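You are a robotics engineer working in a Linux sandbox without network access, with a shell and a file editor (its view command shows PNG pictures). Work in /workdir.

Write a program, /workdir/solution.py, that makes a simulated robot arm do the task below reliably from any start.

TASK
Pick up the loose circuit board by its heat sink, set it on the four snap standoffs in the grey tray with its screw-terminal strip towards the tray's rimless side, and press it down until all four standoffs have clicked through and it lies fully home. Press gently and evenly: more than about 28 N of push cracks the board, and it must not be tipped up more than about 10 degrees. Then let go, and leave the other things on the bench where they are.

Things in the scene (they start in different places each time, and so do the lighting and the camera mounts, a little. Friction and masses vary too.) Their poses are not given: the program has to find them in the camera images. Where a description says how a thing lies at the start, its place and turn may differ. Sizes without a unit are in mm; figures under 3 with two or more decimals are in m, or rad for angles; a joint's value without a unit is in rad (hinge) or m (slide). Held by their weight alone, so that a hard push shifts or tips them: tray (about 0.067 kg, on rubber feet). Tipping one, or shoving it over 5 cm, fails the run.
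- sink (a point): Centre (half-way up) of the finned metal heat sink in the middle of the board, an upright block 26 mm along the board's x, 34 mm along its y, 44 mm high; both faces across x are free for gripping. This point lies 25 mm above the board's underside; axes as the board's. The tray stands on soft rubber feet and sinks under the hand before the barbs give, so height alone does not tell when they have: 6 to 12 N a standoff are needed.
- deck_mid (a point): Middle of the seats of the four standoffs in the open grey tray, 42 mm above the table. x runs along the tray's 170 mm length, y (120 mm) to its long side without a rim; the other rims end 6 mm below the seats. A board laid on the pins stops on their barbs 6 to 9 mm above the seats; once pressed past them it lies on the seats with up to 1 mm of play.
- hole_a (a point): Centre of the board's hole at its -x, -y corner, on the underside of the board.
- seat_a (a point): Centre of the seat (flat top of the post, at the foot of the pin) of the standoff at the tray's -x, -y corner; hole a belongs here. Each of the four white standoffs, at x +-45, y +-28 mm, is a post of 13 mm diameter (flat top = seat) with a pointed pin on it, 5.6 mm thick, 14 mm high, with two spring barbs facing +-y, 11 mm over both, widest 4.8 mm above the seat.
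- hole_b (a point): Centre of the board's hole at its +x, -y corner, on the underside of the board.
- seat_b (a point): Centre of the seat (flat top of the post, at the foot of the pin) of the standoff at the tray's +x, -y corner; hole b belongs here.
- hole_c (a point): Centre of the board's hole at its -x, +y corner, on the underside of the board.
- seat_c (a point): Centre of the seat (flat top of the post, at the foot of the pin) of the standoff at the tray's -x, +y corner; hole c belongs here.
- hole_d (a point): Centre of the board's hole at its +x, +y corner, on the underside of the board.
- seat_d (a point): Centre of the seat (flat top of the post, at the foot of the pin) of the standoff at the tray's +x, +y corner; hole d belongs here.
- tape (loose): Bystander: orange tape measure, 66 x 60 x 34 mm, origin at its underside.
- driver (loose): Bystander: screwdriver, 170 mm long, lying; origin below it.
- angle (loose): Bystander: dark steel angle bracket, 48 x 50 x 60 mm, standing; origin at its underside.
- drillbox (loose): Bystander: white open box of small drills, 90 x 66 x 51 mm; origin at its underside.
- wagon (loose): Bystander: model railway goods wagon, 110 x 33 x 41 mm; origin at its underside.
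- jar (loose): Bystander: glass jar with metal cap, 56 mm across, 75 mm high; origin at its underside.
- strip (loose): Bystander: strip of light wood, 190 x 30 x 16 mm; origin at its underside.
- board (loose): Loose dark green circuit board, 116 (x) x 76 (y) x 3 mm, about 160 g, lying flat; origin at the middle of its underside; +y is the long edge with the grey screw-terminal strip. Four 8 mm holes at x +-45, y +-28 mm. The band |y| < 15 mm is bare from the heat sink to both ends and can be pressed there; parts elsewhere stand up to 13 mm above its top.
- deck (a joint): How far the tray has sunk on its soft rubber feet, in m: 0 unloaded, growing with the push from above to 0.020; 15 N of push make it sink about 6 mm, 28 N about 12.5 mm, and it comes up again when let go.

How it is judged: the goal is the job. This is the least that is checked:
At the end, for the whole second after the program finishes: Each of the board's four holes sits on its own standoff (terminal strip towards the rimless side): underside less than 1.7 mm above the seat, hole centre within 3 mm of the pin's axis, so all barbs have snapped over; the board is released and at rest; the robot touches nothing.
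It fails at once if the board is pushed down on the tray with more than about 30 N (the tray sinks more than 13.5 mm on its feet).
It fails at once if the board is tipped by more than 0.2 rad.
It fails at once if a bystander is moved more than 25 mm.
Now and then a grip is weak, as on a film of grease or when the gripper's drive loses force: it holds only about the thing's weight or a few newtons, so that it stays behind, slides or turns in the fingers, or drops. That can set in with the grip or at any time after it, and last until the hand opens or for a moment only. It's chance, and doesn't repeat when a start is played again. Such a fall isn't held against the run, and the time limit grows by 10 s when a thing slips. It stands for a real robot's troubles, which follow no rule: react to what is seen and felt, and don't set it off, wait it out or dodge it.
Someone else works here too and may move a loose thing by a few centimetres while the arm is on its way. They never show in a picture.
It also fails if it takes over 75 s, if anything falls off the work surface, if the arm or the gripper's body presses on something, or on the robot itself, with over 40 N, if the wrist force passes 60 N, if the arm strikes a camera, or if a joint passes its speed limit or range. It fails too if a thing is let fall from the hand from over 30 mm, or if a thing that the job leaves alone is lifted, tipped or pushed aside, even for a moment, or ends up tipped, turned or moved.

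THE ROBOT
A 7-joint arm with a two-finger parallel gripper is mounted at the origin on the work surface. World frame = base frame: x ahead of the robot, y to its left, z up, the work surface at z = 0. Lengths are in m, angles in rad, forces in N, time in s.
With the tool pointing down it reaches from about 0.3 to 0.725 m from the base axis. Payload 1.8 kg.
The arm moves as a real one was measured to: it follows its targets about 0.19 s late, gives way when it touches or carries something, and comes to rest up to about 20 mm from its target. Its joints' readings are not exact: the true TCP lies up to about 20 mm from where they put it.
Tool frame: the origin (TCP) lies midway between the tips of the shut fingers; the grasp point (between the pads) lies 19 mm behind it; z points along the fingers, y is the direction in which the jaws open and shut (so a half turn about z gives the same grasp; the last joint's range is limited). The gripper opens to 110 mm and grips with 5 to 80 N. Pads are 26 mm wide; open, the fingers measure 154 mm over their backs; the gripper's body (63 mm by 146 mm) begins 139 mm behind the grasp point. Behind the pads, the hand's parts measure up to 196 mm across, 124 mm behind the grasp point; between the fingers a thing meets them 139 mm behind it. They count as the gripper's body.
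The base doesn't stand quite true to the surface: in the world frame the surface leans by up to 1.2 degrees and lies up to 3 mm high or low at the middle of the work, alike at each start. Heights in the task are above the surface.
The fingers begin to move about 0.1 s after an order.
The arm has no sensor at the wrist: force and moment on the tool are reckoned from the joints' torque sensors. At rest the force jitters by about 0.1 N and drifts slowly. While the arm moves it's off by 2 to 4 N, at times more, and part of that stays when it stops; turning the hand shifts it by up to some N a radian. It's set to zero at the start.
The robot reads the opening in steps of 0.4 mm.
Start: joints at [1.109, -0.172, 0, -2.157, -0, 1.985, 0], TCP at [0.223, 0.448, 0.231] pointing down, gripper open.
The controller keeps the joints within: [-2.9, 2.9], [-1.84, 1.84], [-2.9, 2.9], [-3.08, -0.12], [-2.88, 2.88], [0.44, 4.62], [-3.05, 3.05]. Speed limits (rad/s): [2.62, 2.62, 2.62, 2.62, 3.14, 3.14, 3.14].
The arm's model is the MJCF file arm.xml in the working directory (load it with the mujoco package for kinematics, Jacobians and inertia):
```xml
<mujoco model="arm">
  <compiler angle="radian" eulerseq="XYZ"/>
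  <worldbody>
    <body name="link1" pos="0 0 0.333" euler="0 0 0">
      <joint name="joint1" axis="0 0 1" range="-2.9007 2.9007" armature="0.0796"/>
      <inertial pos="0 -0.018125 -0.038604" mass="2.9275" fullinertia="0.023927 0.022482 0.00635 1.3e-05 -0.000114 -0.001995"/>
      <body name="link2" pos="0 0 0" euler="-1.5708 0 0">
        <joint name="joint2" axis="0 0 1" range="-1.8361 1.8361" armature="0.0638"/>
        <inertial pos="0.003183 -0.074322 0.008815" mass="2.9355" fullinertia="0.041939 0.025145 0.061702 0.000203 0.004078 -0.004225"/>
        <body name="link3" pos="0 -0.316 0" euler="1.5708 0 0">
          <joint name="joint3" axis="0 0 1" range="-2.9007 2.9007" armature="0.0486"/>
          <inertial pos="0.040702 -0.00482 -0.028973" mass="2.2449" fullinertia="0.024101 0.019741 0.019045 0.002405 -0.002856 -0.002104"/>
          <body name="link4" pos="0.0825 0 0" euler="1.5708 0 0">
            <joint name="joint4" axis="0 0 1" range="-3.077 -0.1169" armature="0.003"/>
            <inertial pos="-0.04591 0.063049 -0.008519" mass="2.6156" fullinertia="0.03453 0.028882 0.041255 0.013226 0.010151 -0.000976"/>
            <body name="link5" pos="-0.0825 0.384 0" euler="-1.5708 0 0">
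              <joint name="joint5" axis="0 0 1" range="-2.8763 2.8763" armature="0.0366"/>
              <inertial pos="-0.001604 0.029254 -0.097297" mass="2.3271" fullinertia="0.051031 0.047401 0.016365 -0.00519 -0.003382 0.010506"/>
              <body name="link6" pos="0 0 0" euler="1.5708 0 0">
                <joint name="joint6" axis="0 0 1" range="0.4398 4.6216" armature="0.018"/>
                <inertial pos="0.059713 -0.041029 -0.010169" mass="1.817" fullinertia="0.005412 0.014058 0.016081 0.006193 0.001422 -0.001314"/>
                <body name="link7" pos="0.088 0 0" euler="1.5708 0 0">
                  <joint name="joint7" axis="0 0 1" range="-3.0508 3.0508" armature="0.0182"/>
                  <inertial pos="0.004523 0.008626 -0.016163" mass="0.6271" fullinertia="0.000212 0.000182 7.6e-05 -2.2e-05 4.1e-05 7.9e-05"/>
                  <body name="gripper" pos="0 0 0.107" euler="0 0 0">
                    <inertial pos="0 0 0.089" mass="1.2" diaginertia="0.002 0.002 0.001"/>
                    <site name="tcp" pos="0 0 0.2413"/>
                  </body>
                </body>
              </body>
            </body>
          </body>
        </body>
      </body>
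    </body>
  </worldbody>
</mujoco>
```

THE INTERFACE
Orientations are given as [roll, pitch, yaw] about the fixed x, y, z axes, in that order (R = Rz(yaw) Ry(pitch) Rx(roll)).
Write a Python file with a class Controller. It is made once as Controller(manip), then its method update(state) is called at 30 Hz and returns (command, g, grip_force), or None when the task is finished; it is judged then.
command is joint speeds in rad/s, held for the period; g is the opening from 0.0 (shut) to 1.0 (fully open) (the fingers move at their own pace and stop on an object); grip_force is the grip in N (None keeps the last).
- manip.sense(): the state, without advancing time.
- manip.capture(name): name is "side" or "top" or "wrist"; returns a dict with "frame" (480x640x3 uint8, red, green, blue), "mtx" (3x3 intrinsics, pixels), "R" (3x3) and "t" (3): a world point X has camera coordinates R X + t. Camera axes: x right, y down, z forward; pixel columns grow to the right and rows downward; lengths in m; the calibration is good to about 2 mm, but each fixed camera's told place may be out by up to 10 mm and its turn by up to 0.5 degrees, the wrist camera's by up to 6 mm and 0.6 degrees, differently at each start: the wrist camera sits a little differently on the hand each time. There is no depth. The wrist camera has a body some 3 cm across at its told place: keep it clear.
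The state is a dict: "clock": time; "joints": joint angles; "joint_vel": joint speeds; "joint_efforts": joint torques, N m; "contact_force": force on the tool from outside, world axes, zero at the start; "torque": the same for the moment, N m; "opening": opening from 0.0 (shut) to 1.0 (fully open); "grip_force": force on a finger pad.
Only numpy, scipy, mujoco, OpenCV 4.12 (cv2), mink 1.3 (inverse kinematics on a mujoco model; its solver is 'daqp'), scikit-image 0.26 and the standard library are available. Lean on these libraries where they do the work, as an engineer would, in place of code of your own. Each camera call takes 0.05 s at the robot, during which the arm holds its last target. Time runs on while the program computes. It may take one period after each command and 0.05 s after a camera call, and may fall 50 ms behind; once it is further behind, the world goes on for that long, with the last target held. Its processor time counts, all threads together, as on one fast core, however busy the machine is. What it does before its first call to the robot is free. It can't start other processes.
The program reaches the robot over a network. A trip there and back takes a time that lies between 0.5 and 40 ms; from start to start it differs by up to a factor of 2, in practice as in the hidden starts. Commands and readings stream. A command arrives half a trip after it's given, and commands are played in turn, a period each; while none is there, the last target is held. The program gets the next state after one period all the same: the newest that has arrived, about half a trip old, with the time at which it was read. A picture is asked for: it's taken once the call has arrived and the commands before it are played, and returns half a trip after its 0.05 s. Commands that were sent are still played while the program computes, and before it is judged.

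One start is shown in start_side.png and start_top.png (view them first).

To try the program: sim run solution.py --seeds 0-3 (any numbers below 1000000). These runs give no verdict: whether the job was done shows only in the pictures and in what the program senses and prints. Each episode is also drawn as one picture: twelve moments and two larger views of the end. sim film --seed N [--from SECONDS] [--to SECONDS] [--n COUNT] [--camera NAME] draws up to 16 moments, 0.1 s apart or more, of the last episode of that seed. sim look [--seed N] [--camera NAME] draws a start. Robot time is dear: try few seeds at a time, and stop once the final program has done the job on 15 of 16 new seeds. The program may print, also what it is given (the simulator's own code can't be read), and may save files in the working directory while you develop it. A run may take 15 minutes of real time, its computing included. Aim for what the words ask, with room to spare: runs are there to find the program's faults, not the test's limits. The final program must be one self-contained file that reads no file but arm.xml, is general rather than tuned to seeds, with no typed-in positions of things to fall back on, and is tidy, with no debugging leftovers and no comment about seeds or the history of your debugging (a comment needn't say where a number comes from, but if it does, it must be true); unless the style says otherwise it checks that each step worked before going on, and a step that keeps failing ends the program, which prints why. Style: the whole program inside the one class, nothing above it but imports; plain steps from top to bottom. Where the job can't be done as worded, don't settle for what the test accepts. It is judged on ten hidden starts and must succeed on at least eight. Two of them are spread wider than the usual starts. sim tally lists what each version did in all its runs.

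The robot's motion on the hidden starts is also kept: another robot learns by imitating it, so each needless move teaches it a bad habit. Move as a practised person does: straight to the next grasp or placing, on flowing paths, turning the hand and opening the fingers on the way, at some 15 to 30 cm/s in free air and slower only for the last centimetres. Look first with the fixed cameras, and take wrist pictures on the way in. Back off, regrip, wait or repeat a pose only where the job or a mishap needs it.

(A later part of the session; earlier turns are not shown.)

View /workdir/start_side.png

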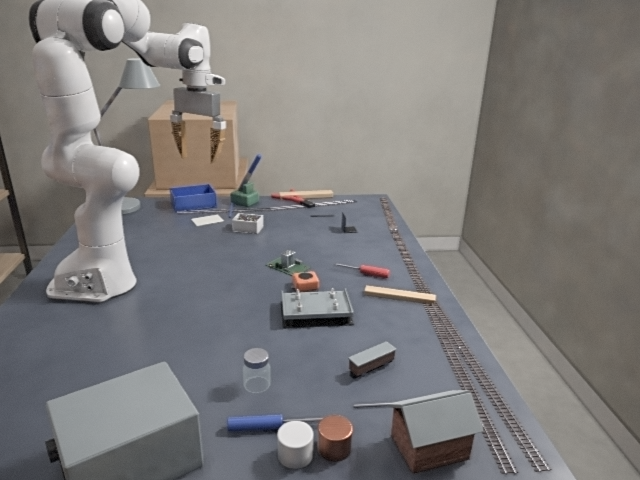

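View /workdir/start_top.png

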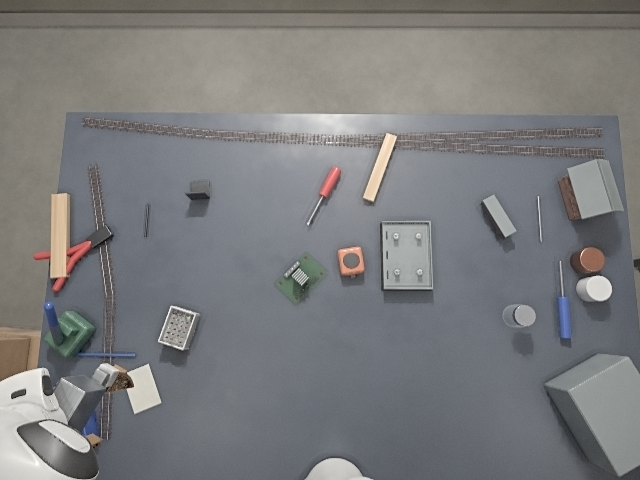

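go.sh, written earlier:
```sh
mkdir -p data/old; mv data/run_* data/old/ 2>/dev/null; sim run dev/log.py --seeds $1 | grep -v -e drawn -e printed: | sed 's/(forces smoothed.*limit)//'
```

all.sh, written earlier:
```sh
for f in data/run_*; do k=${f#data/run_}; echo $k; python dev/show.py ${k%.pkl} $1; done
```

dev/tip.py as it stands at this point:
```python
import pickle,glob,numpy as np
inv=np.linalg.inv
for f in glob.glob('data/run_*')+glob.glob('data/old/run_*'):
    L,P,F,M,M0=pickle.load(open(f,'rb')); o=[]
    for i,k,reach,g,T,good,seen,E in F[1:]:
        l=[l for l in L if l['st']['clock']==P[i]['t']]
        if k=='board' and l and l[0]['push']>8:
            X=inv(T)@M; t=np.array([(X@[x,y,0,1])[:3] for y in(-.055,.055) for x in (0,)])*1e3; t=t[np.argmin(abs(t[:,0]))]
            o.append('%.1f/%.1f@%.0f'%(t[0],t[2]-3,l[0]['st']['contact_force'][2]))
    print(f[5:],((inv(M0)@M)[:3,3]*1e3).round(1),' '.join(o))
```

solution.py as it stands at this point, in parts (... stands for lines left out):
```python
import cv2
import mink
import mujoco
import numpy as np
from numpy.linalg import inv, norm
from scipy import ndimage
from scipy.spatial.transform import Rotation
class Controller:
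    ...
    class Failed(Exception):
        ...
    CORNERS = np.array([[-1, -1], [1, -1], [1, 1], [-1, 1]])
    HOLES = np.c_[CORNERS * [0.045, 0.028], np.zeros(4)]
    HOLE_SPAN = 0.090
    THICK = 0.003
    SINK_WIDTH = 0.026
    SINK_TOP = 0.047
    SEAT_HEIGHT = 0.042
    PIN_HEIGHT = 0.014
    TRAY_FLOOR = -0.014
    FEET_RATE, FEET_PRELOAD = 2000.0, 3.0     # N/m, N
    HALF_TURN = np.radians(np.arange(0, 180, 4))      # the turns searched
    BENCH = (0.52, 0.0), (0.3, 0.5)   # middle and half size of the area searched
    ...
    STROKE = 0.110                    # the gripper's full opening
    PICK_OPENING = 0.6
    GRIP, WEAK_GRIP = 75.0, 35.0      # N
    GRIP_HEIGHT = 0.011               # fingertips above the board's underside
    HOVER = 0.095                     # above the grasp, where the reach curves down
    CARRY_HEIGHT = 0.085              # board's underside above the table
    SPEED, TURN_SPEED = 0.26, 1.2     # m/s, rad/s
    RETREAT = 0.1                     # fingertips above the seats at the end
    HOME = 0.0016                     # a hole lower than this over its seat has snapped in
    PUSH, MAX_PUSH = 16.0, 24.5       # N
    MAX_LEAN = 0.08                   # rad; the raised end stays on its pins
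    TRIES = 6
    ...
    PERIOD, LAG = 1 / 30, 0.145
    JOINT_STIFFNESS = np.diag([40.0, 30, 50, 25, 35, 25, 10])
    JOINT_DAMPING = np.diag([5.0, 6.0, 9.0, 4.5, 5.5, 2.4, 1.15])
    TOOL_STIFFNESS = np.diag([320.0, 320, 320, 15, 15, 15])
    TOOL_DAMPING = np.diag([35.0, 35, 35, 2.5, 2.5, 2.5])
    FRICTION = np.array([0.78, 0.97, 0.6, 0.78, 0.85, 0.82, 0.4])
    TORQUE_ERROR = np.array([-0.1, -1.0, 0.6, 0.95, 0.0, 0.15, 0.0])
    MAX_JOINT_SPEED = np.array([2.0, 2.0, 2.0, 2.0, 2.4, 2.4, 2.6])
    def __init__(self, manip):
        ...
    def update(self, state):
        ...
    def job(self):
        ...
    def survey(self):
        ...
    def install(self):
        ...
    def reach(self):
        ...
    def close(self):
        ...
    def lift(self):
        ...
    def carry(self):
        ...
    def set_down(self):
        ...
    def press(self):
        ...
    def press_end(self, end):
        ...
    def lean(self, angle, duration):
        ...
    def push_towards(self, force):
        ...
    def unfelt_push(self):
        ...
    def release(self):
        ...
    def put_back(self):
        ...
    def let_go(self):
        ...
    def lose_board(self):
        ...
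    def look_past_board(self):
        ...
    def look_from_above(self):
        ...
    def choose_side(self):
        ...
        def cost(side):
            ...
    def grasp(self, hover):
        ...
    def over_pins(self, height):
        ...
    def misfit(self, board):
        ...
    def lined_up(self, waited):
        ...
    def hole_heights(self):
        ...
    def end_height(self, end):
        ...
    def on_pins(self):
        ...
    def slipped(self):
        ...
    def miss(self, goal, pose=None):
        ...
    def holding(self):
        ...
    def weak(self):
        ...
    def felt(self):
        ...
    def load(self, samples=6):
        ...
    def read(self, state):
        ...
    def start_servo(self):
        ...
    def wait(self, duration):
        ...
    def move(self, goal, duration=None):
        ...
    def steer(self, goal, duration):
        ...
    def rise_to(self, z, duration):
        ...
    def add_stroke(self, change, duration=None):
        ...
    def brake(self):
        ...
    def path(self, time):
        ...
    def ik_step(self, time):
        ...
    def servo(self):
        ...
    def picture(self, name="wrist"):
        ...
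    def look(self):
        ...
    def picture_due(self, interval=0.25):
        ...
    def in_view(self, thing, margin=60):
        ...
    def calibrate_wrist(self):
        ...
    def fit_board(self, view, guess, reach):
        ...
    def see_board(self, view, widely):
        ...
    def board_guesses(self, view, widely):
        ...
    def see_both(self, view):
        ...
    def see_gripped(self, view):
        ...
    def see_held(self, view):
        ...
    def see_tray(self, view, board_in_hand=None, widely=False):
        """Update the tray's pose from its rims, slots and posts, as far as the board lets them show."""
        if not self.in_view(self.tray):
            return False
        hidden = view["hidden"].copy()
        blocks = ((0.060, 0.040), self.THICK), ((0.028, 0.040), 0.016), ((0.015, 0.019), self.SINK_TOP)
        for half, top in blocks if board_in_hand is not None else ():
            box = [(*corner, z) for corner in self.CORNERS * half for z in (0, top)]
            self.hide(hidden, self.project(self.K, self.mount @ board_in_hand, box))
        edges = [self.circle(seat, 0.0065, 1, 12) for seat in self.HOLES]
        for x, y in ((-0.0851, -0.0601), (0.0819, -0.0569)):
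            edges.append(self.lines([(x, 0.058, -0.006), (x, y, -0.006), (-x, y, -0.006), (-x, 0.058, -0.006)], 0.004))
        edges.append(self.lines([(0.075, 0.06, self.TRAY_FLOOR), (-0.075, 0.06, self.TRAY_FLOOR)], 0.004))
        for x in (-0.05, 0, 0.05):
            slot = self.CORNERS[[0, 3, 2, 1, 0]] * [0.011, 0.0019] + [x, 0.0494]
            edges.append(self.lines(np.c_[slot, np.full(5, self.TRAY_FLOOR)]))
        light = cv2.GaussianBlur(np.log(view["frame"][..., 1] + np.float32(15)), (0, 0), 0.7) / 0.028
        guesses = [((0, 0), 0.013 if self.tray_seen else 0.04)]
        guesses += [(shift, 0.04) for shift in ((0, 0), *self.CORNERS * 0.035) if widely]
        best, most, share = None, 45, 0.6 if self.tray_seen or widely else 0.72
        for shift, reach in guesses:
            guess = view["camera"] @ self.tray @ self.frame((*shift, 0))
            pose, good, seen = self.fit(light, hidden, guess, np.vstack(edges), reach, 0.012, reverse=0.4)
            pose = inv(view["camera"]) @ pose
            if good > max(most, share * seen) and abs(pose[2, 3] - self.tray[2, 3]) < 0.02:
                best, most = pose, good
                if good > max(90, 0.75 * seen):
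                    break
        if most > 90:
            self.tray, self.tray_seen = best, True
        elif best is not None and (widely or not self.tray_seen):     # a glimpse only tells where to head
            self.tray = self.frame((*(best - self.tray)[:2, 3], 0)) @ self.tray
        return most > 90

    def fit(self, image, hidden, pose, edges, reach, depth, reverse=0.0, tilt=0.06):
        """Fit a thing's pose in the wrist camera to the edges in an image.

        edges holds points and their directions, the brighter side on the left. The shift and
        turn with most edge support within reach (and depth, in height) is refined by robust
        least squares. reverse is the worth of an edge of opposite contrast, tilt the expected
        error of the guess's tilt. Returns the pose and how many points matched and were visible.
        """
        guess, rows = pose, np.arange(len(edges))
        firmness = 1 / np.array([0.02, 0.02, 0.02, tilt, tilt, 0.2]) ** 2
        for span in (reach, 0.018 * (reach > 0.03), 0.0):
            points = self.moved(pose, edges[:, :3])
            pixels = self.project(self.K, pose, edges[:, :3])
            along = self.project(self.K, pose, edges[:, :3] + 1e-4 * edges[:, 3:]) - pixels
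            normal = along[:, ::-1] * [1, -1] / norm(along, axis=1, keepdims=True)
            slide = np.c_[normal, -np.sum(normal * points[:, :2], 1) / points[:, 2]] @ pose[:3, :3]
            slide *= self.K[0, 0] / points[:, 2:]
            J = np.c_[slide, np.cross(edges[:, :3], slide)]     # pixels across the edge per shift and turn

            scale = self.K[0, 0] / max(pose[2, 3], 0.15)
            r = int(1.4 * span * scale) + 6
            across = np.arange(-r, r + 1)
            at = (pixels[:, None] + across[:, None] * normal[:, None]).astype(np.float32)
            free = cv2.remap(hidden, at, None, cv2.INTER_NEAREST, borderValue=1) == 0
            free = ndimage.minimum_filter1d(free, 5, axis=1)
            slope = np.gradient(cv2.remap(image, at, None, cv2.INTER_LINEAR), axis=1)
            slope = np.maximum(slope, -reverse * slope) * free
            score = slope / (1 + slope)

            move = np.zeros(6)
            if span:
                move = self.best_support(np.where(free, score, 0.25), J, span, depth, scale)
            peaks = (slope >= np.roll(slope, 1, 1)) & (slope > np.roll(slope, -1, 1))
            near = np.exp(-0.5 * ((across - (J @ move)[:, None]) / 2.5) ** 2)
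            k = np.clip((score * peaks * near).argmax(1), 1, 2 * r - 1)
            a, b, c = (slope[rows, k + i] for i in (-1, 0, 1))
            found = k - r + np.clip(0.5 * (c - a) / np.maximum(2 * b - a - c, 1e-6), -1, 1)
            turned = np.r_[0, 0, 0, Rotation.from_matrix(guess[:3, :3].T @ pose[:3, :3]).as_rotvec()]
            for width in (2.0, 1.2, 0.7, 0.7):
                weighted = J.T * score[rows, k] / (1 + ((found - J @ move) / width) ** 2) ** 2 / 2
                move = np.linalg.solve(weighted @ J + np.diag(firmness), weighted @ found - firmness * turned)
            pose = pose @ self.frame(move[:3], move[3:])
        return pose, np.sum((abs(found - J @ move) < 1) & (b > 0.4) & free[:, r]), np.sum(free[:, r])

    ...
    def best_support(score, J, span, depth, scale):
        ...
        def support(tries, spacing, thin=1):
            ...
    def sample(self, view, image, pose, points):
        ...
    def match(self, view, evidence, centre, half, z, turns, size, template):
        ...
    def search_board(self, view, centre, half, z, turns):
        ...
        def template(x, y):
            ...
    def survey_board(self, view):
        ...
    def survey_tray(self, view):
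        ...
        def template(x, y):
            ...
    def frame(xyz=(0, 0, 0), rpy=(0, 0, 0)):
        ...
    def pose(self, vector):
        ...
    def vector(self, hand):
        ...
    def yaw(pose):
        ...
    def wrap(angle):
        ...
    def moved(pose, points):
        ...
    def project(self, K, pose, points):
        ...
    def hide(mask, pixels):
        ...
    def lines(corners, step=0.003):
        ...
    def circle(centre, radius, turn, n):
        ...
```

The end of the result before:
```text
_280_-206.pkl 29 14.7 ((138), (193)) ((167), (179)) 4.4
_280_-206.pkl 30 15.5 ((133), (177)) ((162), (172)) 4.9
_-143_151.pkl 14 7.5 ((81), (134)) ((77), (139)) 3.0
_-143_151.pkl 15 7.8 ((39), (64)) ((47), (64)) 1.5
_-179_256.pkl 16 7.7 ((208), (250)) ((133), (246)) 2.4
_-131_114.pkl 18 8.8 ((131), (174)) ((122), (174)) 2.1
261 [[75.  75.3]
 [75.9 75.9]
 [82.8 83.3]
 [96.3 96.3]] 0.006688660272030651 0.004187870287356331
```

```bash
cd /workdir && python - <<'E'
s=open('solution.py').read()
def rep(a,b):
    global s
    assert s.count(a)==1,a
    s=s.replace(a,b)
rep("guesses = [((0, 0), 0.013 if self.tray_seen else 0.04)]","guesses = [((0, 0), reach) for reach in ((0.003, 0.013) if self.tray_seen else (0.04,))]")
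rep('''        for shift, reach in guesses:
            guess''','''        for shift, reach in guesses:
            if reach > 0.013 and most > 120:
                break
            guess''')
rep('''                if good > max(90, 0.75 * seen):
                    break
''','')
open('solution.py','w').write(s)
E
awk 'length>120{print FNR": "length}' solution.py; sed -n '/def see_tray/,/def fit(/p' solution.py; sim run solution.py --seeds 200-205 | grep -v -e drawn -e printed: | sed 's/(forces smoothed.*limit)//'
```

```text
    def see_tray(self, view, board_in_hand=None, widely=False):
        """Update the tray's pose from its rims, slots and posts, as far as the board lets them show."""
        if not self.in_view(self.tray):
            return False
        hidden = view["hidden"].copy()
        blocks = ((0.060, 0.040), self.THICK), ((0.028, 0.040), 0.016), ((0.015, 0.019), self.SINK_TOP)
        for half, top in blocks if board_in_hand is not None else ():
            box = [(*corner, z) for corner in self.CORNERS * half for z in (0, top)]
            self.hide(hidden, self.project(self.K, self.mount @ board_in_hand, box))
        edges = [self.circle(seat, 0.0065, 1, 12) for seat in self.HOLES]
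        for x, y in ((-0.0851, -0.0601), (0.0819, -0.0569)):
            edges.append(self.lines([(x, 0.058, -0.006), (x, y, -0.006), (-x, y, -0.006), (-x, 0.058, -0.006)], 0.004))
        edges.append(self.lines([(0.075, 0.06, self.TRAY_FLOOR), (-0.075, 0.06, self.TRAY_FLOOR)], 0.004))
        for x in (-0.05, 0, 0.05):
            slot = self.CORNERS[[0, 3, 2, 1, 0]] * [0.011, 0.0019] + [x, 0.0494]
            edges.append(self.lines(np.c_[slot, np.full(5, self.TRAY_FLOOR)]))
        light = cv2.GaussianBlur(np.log(view["frame"][..., 1] + np.float32(15)), (0, 0), 0.7) / 0.028
        guesses = [((0, 0), reach) for reach in ((0.003, 0.013) if self.tray_seen else (0.04,))]
        guesses += [(shift, 0.04) for shift in ((0, 0), *self.CORNERS * 0.035) if widely]
        best, most, share = None, 45, 0.6 if self.tray_seen or widely else 0.72
        for shift, reach in guesses:
            if reach > 0.013 and most > 120:
                break
            guess = view["camera"] @ self.tray @ self.frame((*shift, 0))
            pose, good, seen = self.fit(light, hidden, guess, np.vstack(edges), reach, 0.012, reverse=0.4)
            pose = inv(view["camera"]) @ pose
            if good > max(most, share * seen) and abs(pose[2, 3] - self.tray[2, 3]) < 0.02:
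                best, most = pose, good
        if most > 90:
            self.tray, self.tray_seen = best, True
        elif best is not None and (widely or not self.tray_seen):     # a glimpse only tells where to head
            self.tray = self.frame((*(best - self.tray)[:2, 3], 0)) @ self.tray
        return most > 90

    def fit(self, image, hidden, pose, edges, reach, depth, reverse=0.0, tilt=0.06):
seed 200: ran (19.12 s, 0.32 s of it while the program computed)
  peaks : {'wrist_N': 16.37, 'joint_speed': 0.35}
    The holes missed the pins: lining up again.
    The holes missed the pins: lining up again.
    Done: the board lies home, its highest hole 0.3 mm over the seat.
seed 201: ran (13.11 s, 0.36 s of it while the program computed)
  peaks : {'wrist_N': 16.02, 'joint_speed': 0.56}
    Done: the board lies home, its highest hole 0.6 mm over the seat.
seed 202: ran (13.01 s, 0.33 s of it while the program computed)
  peaks : {'wrist_N': 15.49, 'joint_speed': 0.53}
    Done: the board lies home, its highest hole 0.2 mm over the seat.
seed 203: ran (15.42 s, 0.64 s of it while the program computed)
  peaks : {'wrist_N': 14.78, 'joint_speed': 0.26}; upsets: ['board was moved 23 mm at 2.1 s']
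    Done: the board lies home, its highest hole 0.4 mm over the seat.
seed 204: ran (15.42 s, 0.36 s of it while the program computed)
  peaks : {'wrist_N': 21.47, 'joint_speed': 0.25}
    Done: the board lies home, its highest hole 0.7 mm over the seat.
seed 205: ran (13.08 s, 0.33 s of it while the program computed)
  peaks : {'wrist_N': 14.14, 'joint_speed': 0.29}; upsets: ['board was moved 21 mm at 2.2 s']
    Done: the board lies home, its highest hole 0.4 mm over the seat.
6 run
```

```bash
cd /workdir && export OMP_NUM_THREADS=1; sh dev/go.sh 200; sh dev/all.sh b; sh dev/all.sh f | tail -n +12 | head -60; f=$(ls data/run_*); k=${f#data/run_}; python dev/show.py ${k%.pkl} p 6.5 13 1
```

View /tmp/a.png

```text
seed 200: ran (15.4 s, 0.33 s of it while the program computed)
  peaks : {'wrist_N': 16.29, 'joint_speed': 0.36}
    Done: the board lies home, its highest hole 0.3 mm over the seat.
    log 181_-284
1 run
181_-284.pkl
10.23 True [8.3 8.5 8.5 8.3] z 40.2 F 0.1 push 0.0 [-0.1  0.2  9.8 -0.7] misfit 0.5
10.55 True [7.3 7.7 7.6 7.3] z 40.0 F 5.0 push 5.3 [-0.1  0.1  9.8 -2.8] misfit 0.6
10.87 True [7.3 6.4 6.6 7.5] z 37.3 F 8.9 push 10.0 [-0.1  0.1  9.7 13.1] misfit 0.5
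11.15 True [8.7 4.8 4.8 8.7] z 34.3 F 15.1 push 12.2 [-0.1 -0.   9.7 44.9] misfit 0.5
11.47 True [6.4 0.4 0.3 6.3] z 33.7 F 16.0 push 12.9 [-0.1  0.   9.7 71.5] misfit 0.6
11.75 True [6.3 0.2 0.1 6.2] z 33.9 F 15.3 push 13.2 [-0.1  0.   9.8 75.6] misfit 0.6
12.07 True [6.1 0.4 0.3 6. ] z 32.8 F 17.2 push 12.7 [-0.1  0.1  9.8 68. ] misfit 0.6
12.38 True [1.6 0.1 0.1 1.6] z 33.9 F 15.3 push 12.3 [-0.2 -0.   9.6 24.3] misfit 0.5
13.23 True [ 0.2  0.3 -0.1 -0.1] z 40.9 F 0.9 push 0.0 [ -0.2  -0.    9.6 -15.7] misfit 1.0
10 5.28 board 0.004 102 102 [ 630.3  141.7   89.6    0.9    1.3 -175.7] in hand [  -0.1   -0.2    9.7 -179.4    0.1]
11 5.62 board 0.004 102 102 [626.9  90.4  87.2   0.8   0.8 160.6] in hand [  -0.2   -0.1    9.7 -179.4    0.1]
12 5.97 board 0.004 102 102 [627.5  39.3  89.1   0.5   0.7 136.5] in hand [  -0.2   -0.1    9.7 -179.5    0.2]
13 6.33 board 0.004 102 102 [626.2 -13.3  89.3   0.6   0.6 112.5] in hand [  -0.3   -0.     9.6 -179.4    0.2]
14 6.67 board 0.004 102 102 [620.2 -66.4  89.7   1.1   0.6  88.5] in hand [  -0.3    0.     9.6 -179.2    0.2]
15 7.03 board 0.004 102 102 [ 619.1 -118.3   88.9    1.     0.7   64.5] in hand [  -0.3    0.1    9.6 -179.     0. ]
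15 7.03 tray 0.04 91 146 [ 615.  -297.7   46.9   -0.1   -1.7  -16.5] in hand [  72.7  163.5   53.6 -179.4    1.8]
16 7.38 board 0.004 102 102 [ 617.4 -169.1   89.4    0.9    0.7   40.5] in hand [  -0.2    0.1    9.5 -178.8   -0.1]
16 7.38 tray 0.04 149 217 [ 613.3 -298.9   44.6   -0.7   -1.3  -16.7] in hand [ 95.3  87.5  55.7 180.    1.4]
17 7.72 board 0.004 102 102 [ 615.8 -219.2   89.1    0.5    0.3   16.5] in hand [  -0.2    0.1    9.6 -178.9    0. ]
17 7.72 tray 0.04 171 223 [ 611.4 -300.6   42.9   -0.6   -1.8  -17.3] in hand [  76.    27.5   56.7 -179.9    1.8]
18 8.07 board 0.004 101 102 [ 614.8 -267.2   88.5   -0.1    0.1   -6.4] in hand [  -0.1    0.1    9.6 -179.1   -0.1]
18 8.07 tray 0.003 179 221 [ 610.5 -300.9   41.3   -0.9   -2.2  -17.1] in hand [  33.     0.7   57.4 -179.9    2. ]
18 8.07 tray 0.013 182 221 [ 610.5 -300.9   41.3   -0.9   -2.2  -17.1] in hand [  33.     0.7   57.4 -179.9    2. ]
19 8.43 board 0.004 101 102 [ 610.4 -298.4   77.3   -1.1   -1.2  -16.3] in hand [  -0.1    0.1    9.8 -179.3    0.1]
19 8.43 tray 0.003 171 187 [ 609.7 -303.1   39.7   -1.2   -1.5  -16.7] in hand [   3.4    0.2   47.6 -179.4    0.4]
19 8.43 tray 0.013 171 187 [ 609.7 -303.1   39.7   -1.2   -1.5  -16.7] in hand [   3.4    0.2   47.6 -179.4    0.4]
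20 8.78 board 0.004 99 102 [ 608.4 -300.1   59.6   -1.4   -1.7  -16.6] in hand [  -0.1    0.1    9.9 -179.6    0. ]
20 8.78 tray 0.003 127 174 [ 609.8 -301.7   40.    -1.1   -1.4  -16.6] in hand [   0.5   -1.1   29.5 -179.3   -0.3]
20 8.78 tray 0.013 159 170 [ 610.8 -298.6   40.    -1.1   -1.3  -16.6] in hand [  -2.8   -1.2   29.4 -179.4   -0.4]
21 9.12 board 0.004 99 102 [ 610.3 -298.8   59.    -1.3   -1.7  -16.5] in hand [  -0.1    0.1    9.8 -179.6   -0. ]
21 9.12 tray 0.003 128 175 [ 610.1 -301.5   40.3   -1.1   -1.3  -16.6] in hand [   1.9    0.1   28.6 -179.4   -0.4]
21 9.12 tray 0.013 128 175 [ 610.1 -301.5   40.3   -1.1   -1.3  -16.6] in hand [   1.9    0.1   28.6 -179.4   -0.4]
22 9.47 board 0.004 102 102 [ 610.4 -298.7   59.3   -1.2   -1.5  -16.4] in hand [  -0.1    0.1    9.8 -179.5    0. ]
22 9.47 tray 0.003 171 173 [ 610.8 -298.7   40.2   -1.1   -1.3  -16.6] in hand [  -0.7    0.2   28.9 -179.4   -0.2]
22 9.47 tray 0.013 171 173 [ 610.8 -298.7   40.2   -1.1   -1.3  -16.6] in hand [  -0.7    0.2   28.9 -179.4   -0.2]
23 10.23 board 0.004 101 102 [ 610.7 -297.7   48.6   -1.1   -1.3  -16.3] in hand [  -0.1    0.2    9.8 -179.5    0.1]
23 10.23 tray 0.003 159 171 [ 610.9 -298.2   40.2   -1.1   -1.2  -16.5] in hand [   0.1    0.    18.2 -179.5   -0. ]
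23 10.23 tray 0.013 159 171 [ 610.9 -298.2   40.2   -1.1   -1.2  -16.5] in hand [   0.1    0.    18.2 -179.5   -0. ]
24 10.55 board 0.004 100 102 [ 610.7 -297.6   47.4   -1.1   -1.2  -16.3] in hand [  -0.1    0.1    9.8 -179.5    0. ]
24 10.55 tray 0.003 155 170 [ 610.9 -298.2   40.    -1.1   -1.   -16.5] in hand [   0.2   -0.1   17.3 -179.5   -0.2]
24 10.55 tray 0.013 155 170 [ 610.9 -298.2   40.    -1.1   -1.   -16.5] in hand [   0.2   -0.1   17.3 -179.5   -0.2]
25 10.87 board 0.004 98 102 [ 610.8 -297.6   44.2   -0.8   -0.3  -16.4] in hand [  -0.1    0.1    9.7 -179.3    0.2]
25 10.87 tray 0.003 151 171 [ 610.7 -298.1   37.3   -1.1   -0.9  -16.6] in hand [   0.2    0.1   16.7 -179.5    0.7]
25 10.87 tray 0.013 151 171 [ 610.7 -298.1   37.3   -1.1   -0.9  -16.6] in hand [   0.2    0.1   16.7 -179.5    0.7]
26 11.15 board 0.004 97 102 [ 610.7 -298.1   41.1   -1.     1.7  -16.5] in hand [  -0.1   -0.     9.7 -179.5    0.1]
26 11.15 tray 0.003 161 171 [ 610.5 -298.4   34.3   -1.    -0.8  -16.6] in hand [   0.1   -0.    16.5 -179.5    2.6]
26 11.15 tray 0.013 161 171 [ 610.5 -298.4   34.3   -1.    -0.8  -16.6] in hand [   0.1   -0.    16.5 -179.5    2.6]
27 11.47 board 0.004 100 102 [ 610.4 -298.1   37.    -1.1    3.   -16.5] in hand [  -0.1    0.     9.7 -179.6    0.3]
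27 11.47 tray 0.003 166 178 [ 610.3 -298.6   33.7   -1.1   -0.8  -16.6] in hand [   0.3   -0.2   13.  -179.5    4.1]
27 11.47 tray 0.013 166 178 [ 610.3 -298.6   33.7   -1.1   -0.8  -16.6] in hand [   0.3   -0.2   13.  -179.5    4.1]
28 11.75 board 0.004 102 102 [ 610.4 -298.1   37.1   -1.1    2.9  -16.5] in hand [  -0.1    0.     9.8 -179.6    0.4]
28 11.75 tray 0.003 172 178 [ 610.2 -298.6   33.9   -1.    -1.   -16.6] in hand [   0.3   -0.1   13.1 -179.4    4.3]
28 11.75 tray 0.013 172 178 [ 610.2 -298.6   33.9   -1.    -1.   -16.6] in hand [   0.3   -0.    13.1 -179.4    4.3]
29 12.07 board 0.004 101 102 [ 610.5 -298.1   36.    -1.1    2.7  -16.5] in hand [  -0.1    0.1    9.8 -179.5    0.3]
29 12.07 tray 0.003 165 176 [ 610.3 -298.5   32.8   -1.    -1.   -16.6] in hand [   0.2   -0.    13.  -179.5    3.9]
29 12.07 tray 0.013 165 177 [ 610.3 -298.5   32.8   -1.    -0.9  -16.6] in hand [   0.2   -0.1   13.  -179.5    3.8]
30 12.38 board 0.004 100 102 [ 611.  -298.    34.8   -0.9    0.1  -16.8] in hand [  -0.2   -0.     9.6 -179.5    0.5]
30 12.38 tray 0.003 168 176 [ 610.7 -298.    33.9   -0.9   -0.8  -16.5] in hand [  -0.1    0.2   10.5 -179.5    1.4]
30 12.38 tray 0.013 168 176 [ 610.7 -298.    33.9   -0.9   -0.8  -16.5] in hand [  -0.1    0.2   10.5 -179.5    1.4]
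31 13.23 board 0.01 157 165 [ 611.9 -298.2   41.    -1.    -1.   -16.7] in hand [  -0.5    1.5   11.2 -179.4   -0.9]
31 13.23 tray 0.003 164 196 [ 611.2 -297.8   40.9   -0.7   -1.   -16.6] in hand [  -0.7    2.3   11.3 -179.1   -0.9]
31 13.23 tray 0.013 164 196 [ 611.2 -297.8   40.9   -0.7   -1.   -16.6] in hand [  -0.7    2.3   11.3 -179.1   -0.9]
```

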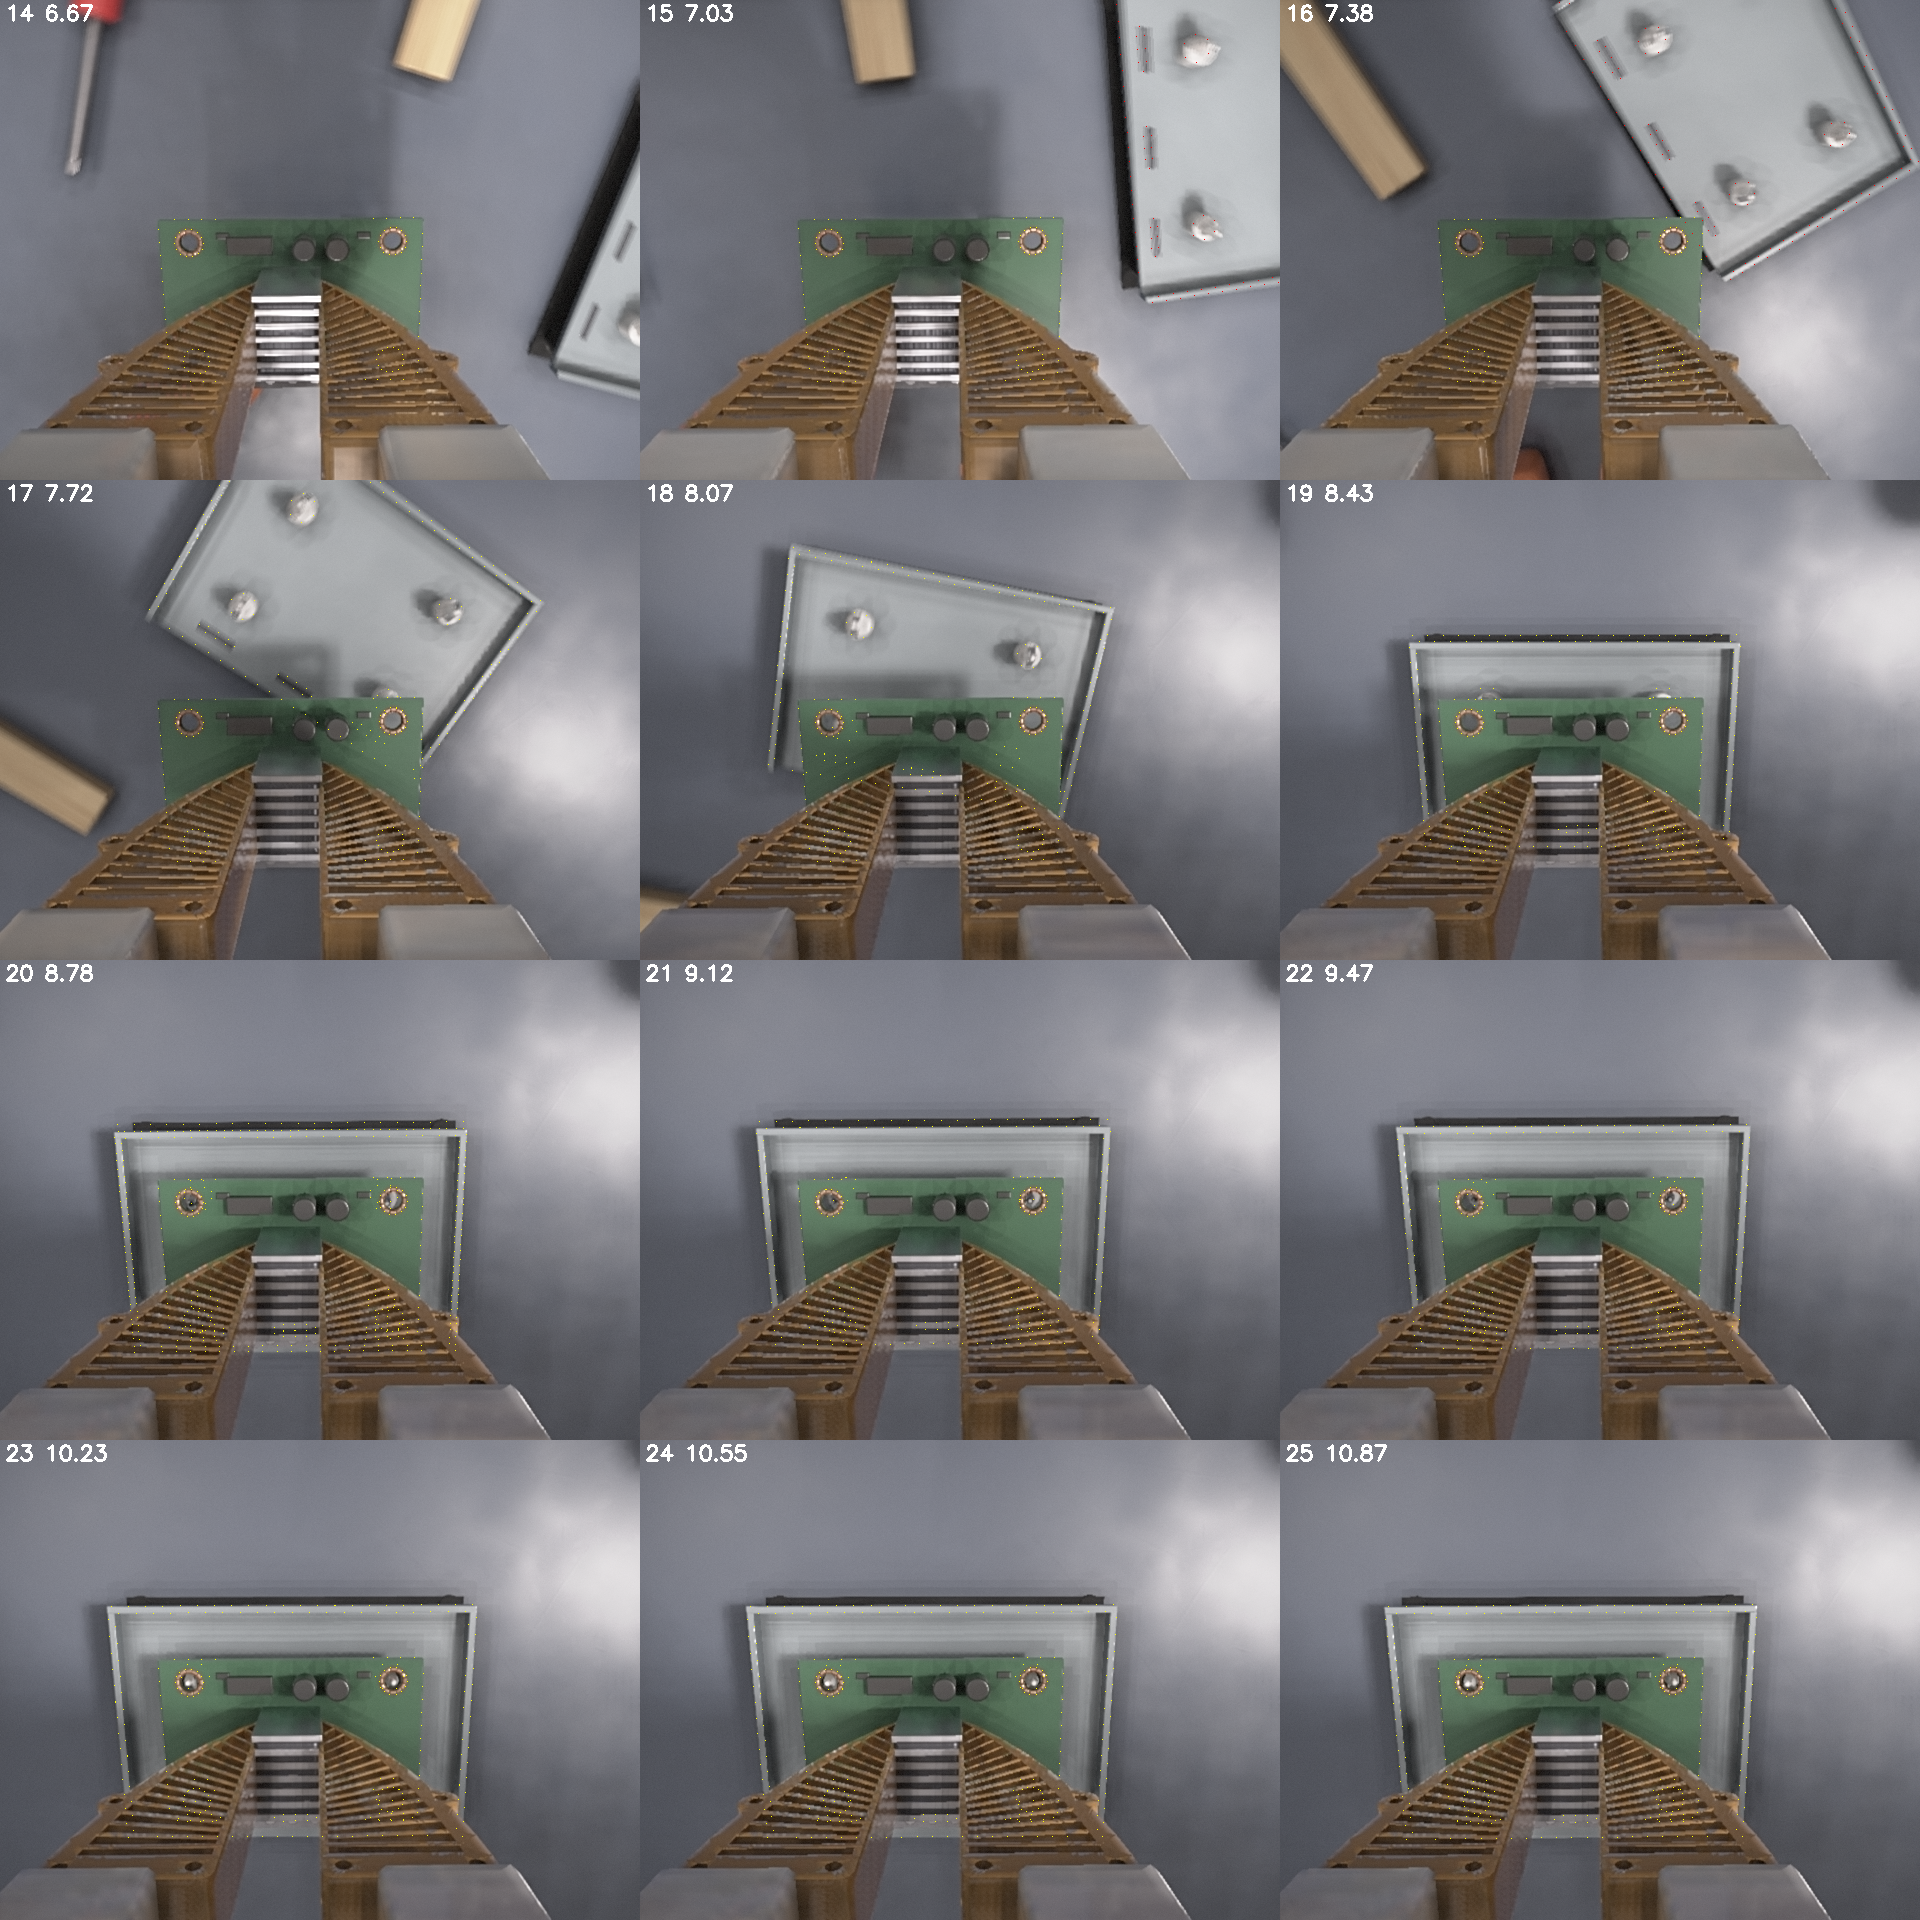

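```bash
cd /workdir && export OMP_NUM_THREADS=1; cp solution.py dev/sol_v12.py; python - <<'E'
s=open('solution.py').read()
a='''            slope = np.maximum(slope, -reverse * slope) * free
'''
b='''            opposite = reverse * np.maximum(-slope, 0)
            slope = np.maximum(slope, opposite / (1 + opposite)) * free
'''
assert a in s
s=s.replace(a,b).replace("reverse is the worth of an edge of opposite contrast, tilt the expected\n        error of the guess's tilt. Returns the pose and how many points matched and were visible.","reverse is the worth of an edge of opposite contrast, which never counts as a\n        strong one; tilt is the expected error of the guess's tilt. Returns the pose and how many\n        points matched and were visible.")
open('solution.py','w').write(s)
E
cat > dev/t9.py <<'E'
import sys,pickle,glob,time,numpy as np,cv2
sys.path[:0]=['.','dev']; import solution, sol_v12
np.set_printoptions(precision=1,suppress=True,linewidth=220); inv=np.linalg.inv
C=[sol_v12.Controller(None),solution.Controller(None)]
for c in C: c.in_view=lambda *a,**k:True
bad=np.zeros((2,3),int); n=0; D=[]
for f in glob.glob('data/run_*')+glob.glob('data/old/run_*'):
    L,P,F,M,M0=pickle.load(open(f,'rb'))
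    for j,x in enumerate(F):
        if x[1]=='tray' and x[2]<0.02 and F[j-1][1]=='board' and F[j-1][0]==x[0] and x[6]>140:
            v=P[x[0]]; held=inv(M)@F[j-1][4]; T=inv(v['camera'])@x[4]; out=[]
            for c in C:
                c.K=P[1]['K']; c.mount=M; o=[]
                for dy,seen in ((0,1),(.004,1),(-.004,1),(.015,0),(-.015,0)):
                    c.tray=T@c.frame((0,dy,0)); c.tray_seen=seen
                    o.append((inv(T)@c.tray)[:3,3]*1e3 if c.see_tray(v,held) and 1 else None)
                    if o[-1] is not None: o[-1]=(inv(T)@c.tray)[:3,3]*1e3
                out.append(o)
            ref=np.median([p for o in out for p in o if p is not None] or [[0,0,0]],0); n+=1
            e=np.array([[np.nan if p is None else np.linalg.norm((p-ref)[:2]) for p in o] for o in out])
            bad+=np.c_[(e[:,:3]>2).sum(1),(e[:,3:]>2).sum(1),np.isnan(e).sum(1)]
            if out[0][0] is not None and out[1][0] is not None: D.append(out[1][0]-out[0][0])
            if (e>2).any(): print(f[-13:],x[0],e[0],e[1])
print(n,bad,np.median(np.abs(D),0),np.percentile(np.abs(D),95,axis=0))
E
python dev/t9.py
```

```text
_181_-284.pkl 20 [3.8 0.  0.  0.  3.5] [0. 0. 0. 0. 0.]
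_181_-284.pkl 21 [3.4 0.  3.3 3.3 0. ] [0. 0. 0. 0. 0.]
_181_-284.pkl 24 [0.  0.  0.  0.  3.4] [0. 0. 0. 0. 0.]
_181_-284.pkl 25 [3.5 0.  3.4 0.  3.5] [0. 0. 0. 0. 0.]
_280_-206.pkl 28 [2.9 1.6 1.6 2.8 1.6] [1.6 1.6 1.6 1.6 1.6]
_280_-206.pkl 29 [0.  4.2 0.  0.  0. ] [0. 0. 0. 0. 0.]
_280_-206.pkl 30 [0.  0.  4.9 0.  0. ] [0. 0. 0. 0. 0.]
_280_-206.pkl 32 [0.  0.  0.  0.  4.3] [0. 0. 0. 0. 0.]
_280_-206.pkl 35 [0.  0.  0.  4.5 0. ] [0. 0. 0. 0. 0.]
_-305_169.pkl 15 [ 7.5  7.6 10.7  0.1  0.1] [7.5 0.1 0.  0.1 0.1]
378 [[11  7 10]
 [ 1  0 10]] [0. 0. 0.] [0. 0. 0.]
```

```bash
cd /workdir && sed -n '/def fit(self/,/"""$/p' solution.py; sim run solution.py --seeds 300-307 | grep -v -e drawn -e printed: | sed 's/(forces smoothed.*limit)//'
```

```text
    def fit(self, image, hidden, pose, edges, reach, depth, reverse=0.0, tilt=0.06):
        """Fit a thing's pose in the wrist camera to the edges in an image.

        edges holds points and their directions, the brighter side on the left. The shift and
        turn with most edge support within reach (and depth, in height) is refined by robust
        least squares. reverse is the worth of an edge of opposite contrast, which never counts as a
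        strong one; tilt is the expected error of the guess's tilt. Returns the pose and how many
        points matched and were visible.
        """
seed 300: ran (14.61 s, 0.39 s of it while the program computed)
  peaks : {'wrist_N': 16.06, 'joint_speed': 0.3}; upsets: ['board was moved 15 mm at 2.6 s']
    Done: the board lies home, its highest hole 0.4 mm over the seat.
seed 301: ran (15.94 s, 0.33 s of it while the program computed)
  peaks : {'wrist_N': 15.43, 'joint_speed': 0.32}; upsets: ['board was moved 23 mm at 3.2 s']
    Done: the board lies home, its highest hole 0.4 mm over the seat.
seed 302: ran (15.13 s, 0.4 s of it while the program computed)
  peaks : {'wrist_N': 15.56, 'joint_speed': 0.37}; upsets: ['board was moved 35 mm at 3.1 s']
    Done: the board lies home, its highest hole 0.3 mm over the seat.
seed 303: ran (14.73 s, 0.38 s of it while the program computed)
  peaks : {'wrist_N': 15.71, 'joint_speed': 0.35}
    Done: the board lies home, its highest hole 0.2 mm over the seat.
seed 304: ran (13.71 s, 0.36 s of it while the program computed)
  peaks : {'wrist_N': 15.09, 'joint_speed': 0.57}
    Done: the board lies home, its highest hole 0.3 mm over the seat.
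seed 305: ran (14.3 s, 0.33 s of it while the program computed)
  peaks : {'wrist_N': 15.12, 'joint_speed': 0.37}; upsets: ['board was moved 32 mm at 2.4 s']
    Done: the board lies home, its highest hole 0.1 mm over the seat.
seed 306: ran (15.86 s, 0.31 s of it while the program computed)
  peaks : {'wrist_N': 14.53, 'joint_speed': 0.52}; upsets: ['board was moved 31 mm at 2.4 s']
    Done: the board lies home, its highest hole 0.8 mm over the seat.
seed 307: ran (14.33 s, 0.5 s of it while the program computed)
  peaks : {'wrist_N': 16.23, 'joint_speed': 0.55}
    Done: the board lies home, its highest hole 0.5 mm over the seat.
8 run
```

```bash
cd /workdir && sim run solution.py --seeds 308-315 | grep -v -e drawn -e printed: | sed 's/(forces smoothed.*limit)//'; sim tally | tail -5; OMP_NUM_THREADS=1 python - <<'E'
import glob,cv2,numpy as np
I=[]
for k in range(300,316):
    im=cv2.imread(sorted(glob.glob(f'pics/film_*_{k}.png'))[-1])[675+80:675+360,120:480]
    im=cv2.resize(im,None,fx=1.25,fy=1.25,interpolation=cv2.INTER_CUBIC); cv2.putText(im,str(k),(5,22),0,.7,(255,255,255),2); I.append(im)
cv2.imwrite('/tmp/e.png',np.vstack([np.hstack(I[i:i+4]) for i in range(0,16,4)]))
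E
```

View /tmp/e.png

```text
seed 308: ran (14.72 s, 0.37 s of it while the program computed)
  peaks : {'wrist_N': 14.94, 'joint_speed': 0.37}; upsets: ['board was moved 21 mm at 2.9 s']
    Done: the board lies home, its highest hole 0.1 mm over the seat.
seed 309: ran (15.84 s, 0.45 s of it while the program computed)
  peaks : {'wrist_N': 14.38, 'joint_speed': 0.36}
    Done: the board lies home, its highest hole 0.7 mm over the seat.
seed 310: ran (14.39 s, 0.43 s of it while the program computed)
  peaks : {'wrist_N': 14.67, 'joint_speed': 0.42}
    Done: the board lies home, its highest hole 0.2 mm over the seat.
seed 311: ran (13.46 s, 0.31 s of it while the program computed)
  peaks : {'wrist_N': 16.61, 'joint_speed': 0.34}
    Done: the board lies home, its highest hole 0.4 mm over the seat.
seed 312: ran (14.36 s, 0.29 s of it while the program computed)
  peaks : {'wrist_N': 14.22, 'joint_speed': 0.25}; upsets: ['board was moved 31 mm at 2.4 s']
    Done: the board lies home, its highest hole 0.2 mm over the seat.
seed 313: ran (13.39 s, 0.31 s of it while the program computed)
  peaks : {'wrist_N': 15.53, 'joint_speed': 0.51}; upsets: ['board was moved 16 mm at 1.9 s']
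    Done: the board lies home, its highest hole 0.3 mm over the seat.
seed 314: ran (15.04 s, 0.33 s of it while the program computed)
  peaks : {'wrist_N': 14.83, 'joint_speed': 0.39}; upsets: ['board was moved 18 mm at 3.0 s']
    Done: the board lies home, its highest hole 1.3 mm over the seat.
seed 315: ran (14.01 s, 0.33 s of it while the program computed)
  peaks : {'wrist_N': 15.41, 'joint_speed': 0.56}
    Done: the board lies home, its highest hole 0.6 mm over the seat.
8 run
version 10, solution.py: 10 runs, on seeds 100-109; peak wrist force 22 N, highest fall 0 mm, largest shift of a thing to be left alone 0 mm
version 11, dev/fault.py: 3 runs, on seeds 20-22; peak wrist force 17 N, highest fall 0 mm, largest shift of a thing to be left alone 0 mm
version 12, dev/fault2.py: 1 runs, on seeds 23; peak wrist force 15 N, highest fall 0 mm, largest shift of a thing to be left alone 0 mm
version 13, solution.py: 6 runs, on seeds 200-205; peak wrist force 22 N, highest fall 0 mm, largest shift of a thing to be left alone 0 mm
version 14, solution.py as it stands: 16 runs, on seeds 300-315; peak wrist force 17 N, highest fall 0 mm, largest shift of a thing to be left alone 0 mm
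```

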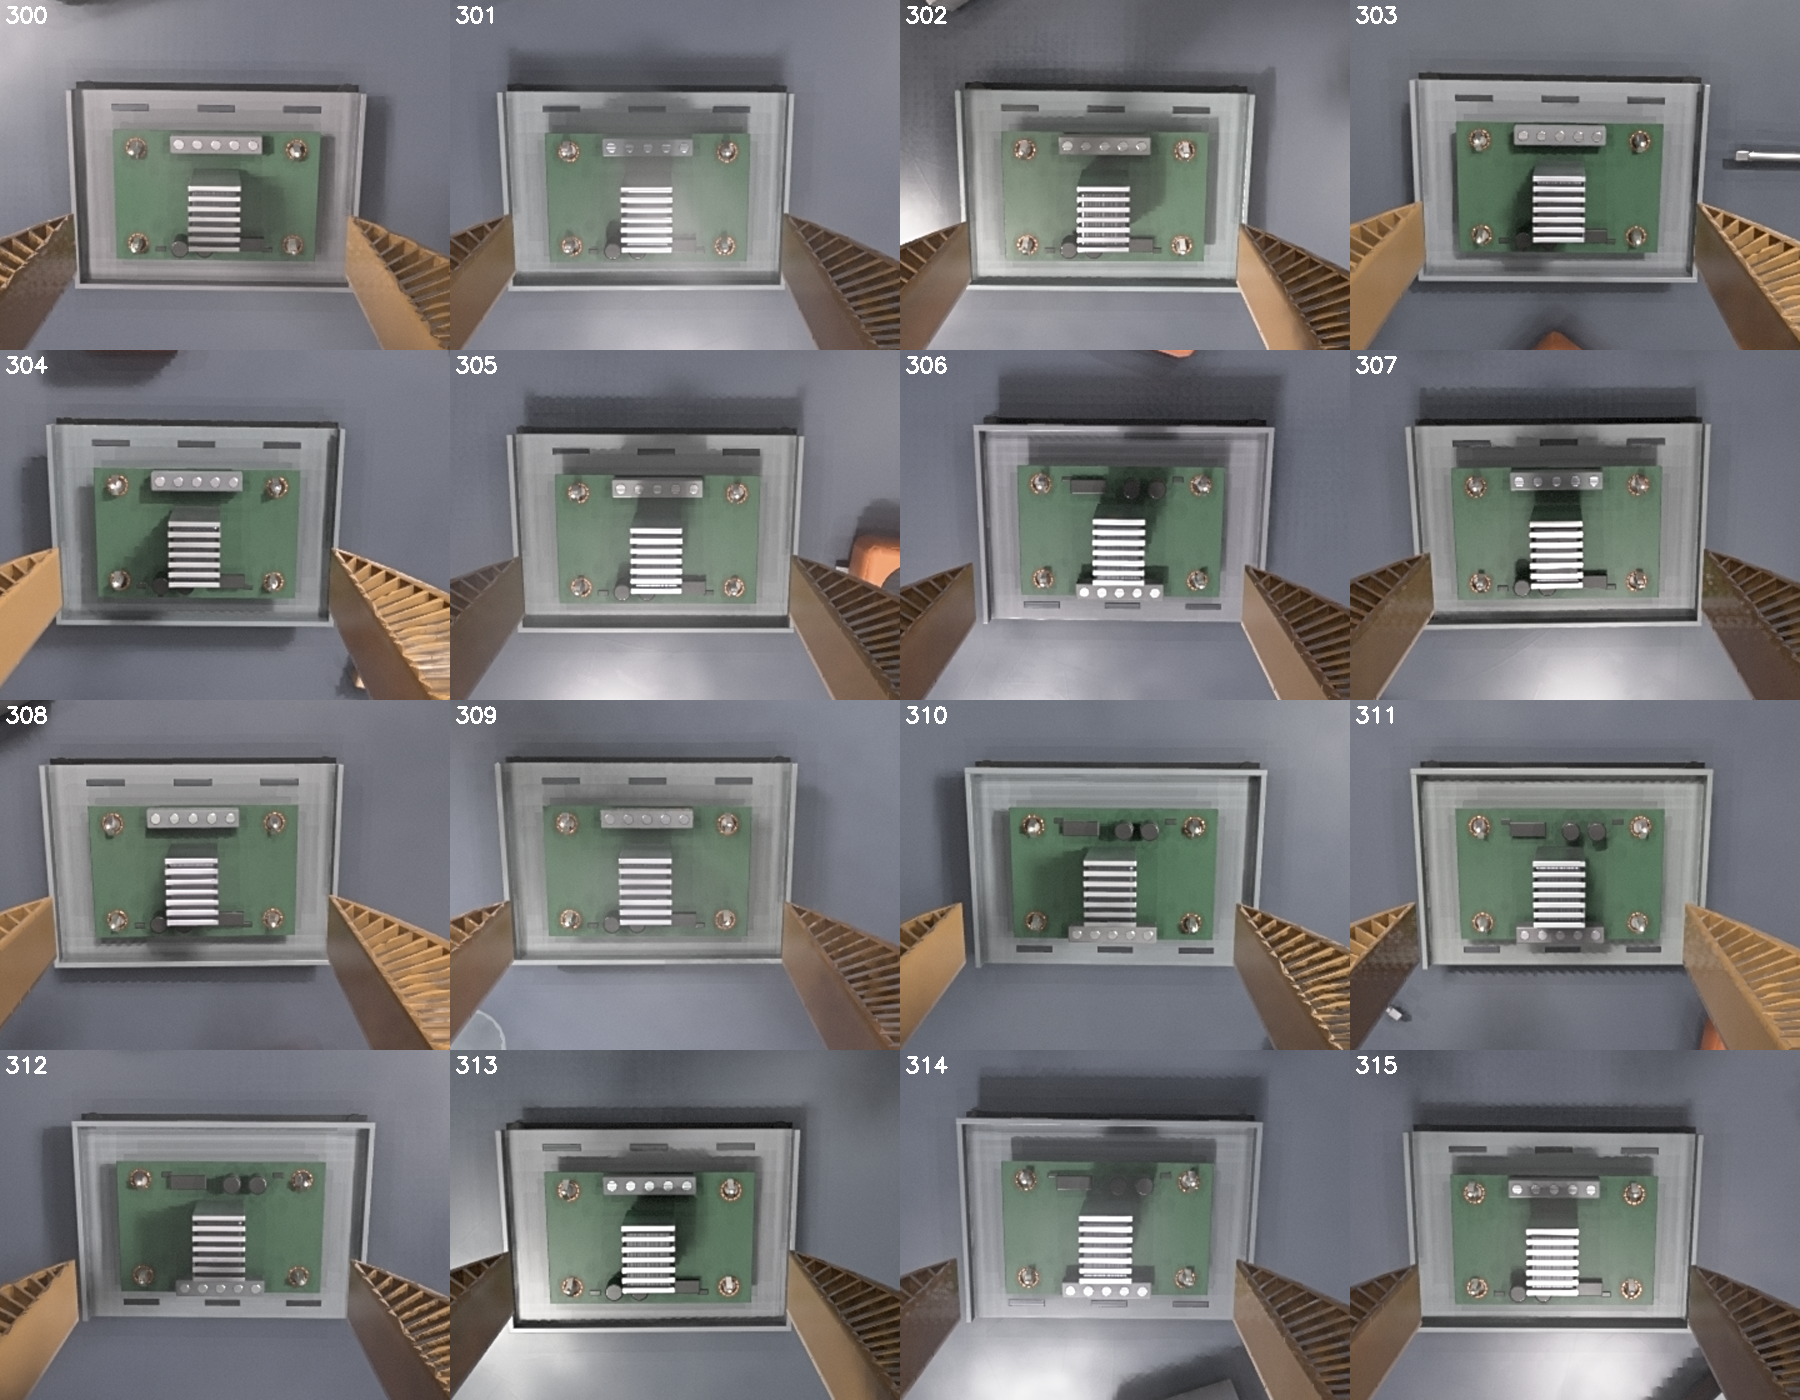

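```bash
cd /workdir && grep -n -i -E "seed|debug|todo|pickle|open\(|imwrite" solution.py; grep -n -E "^[a-zA-Z]" solution.py; wc -l solution.py
```

```text
1:import cv2
2:import mink
3:import mujoco
4:import numpy as np
5:from numpy.linalg import inv, norm
6:from scipy import ndimage
7:from scipy.spatial.transform import Rotation
10:class Controller:
883 solution.py
```

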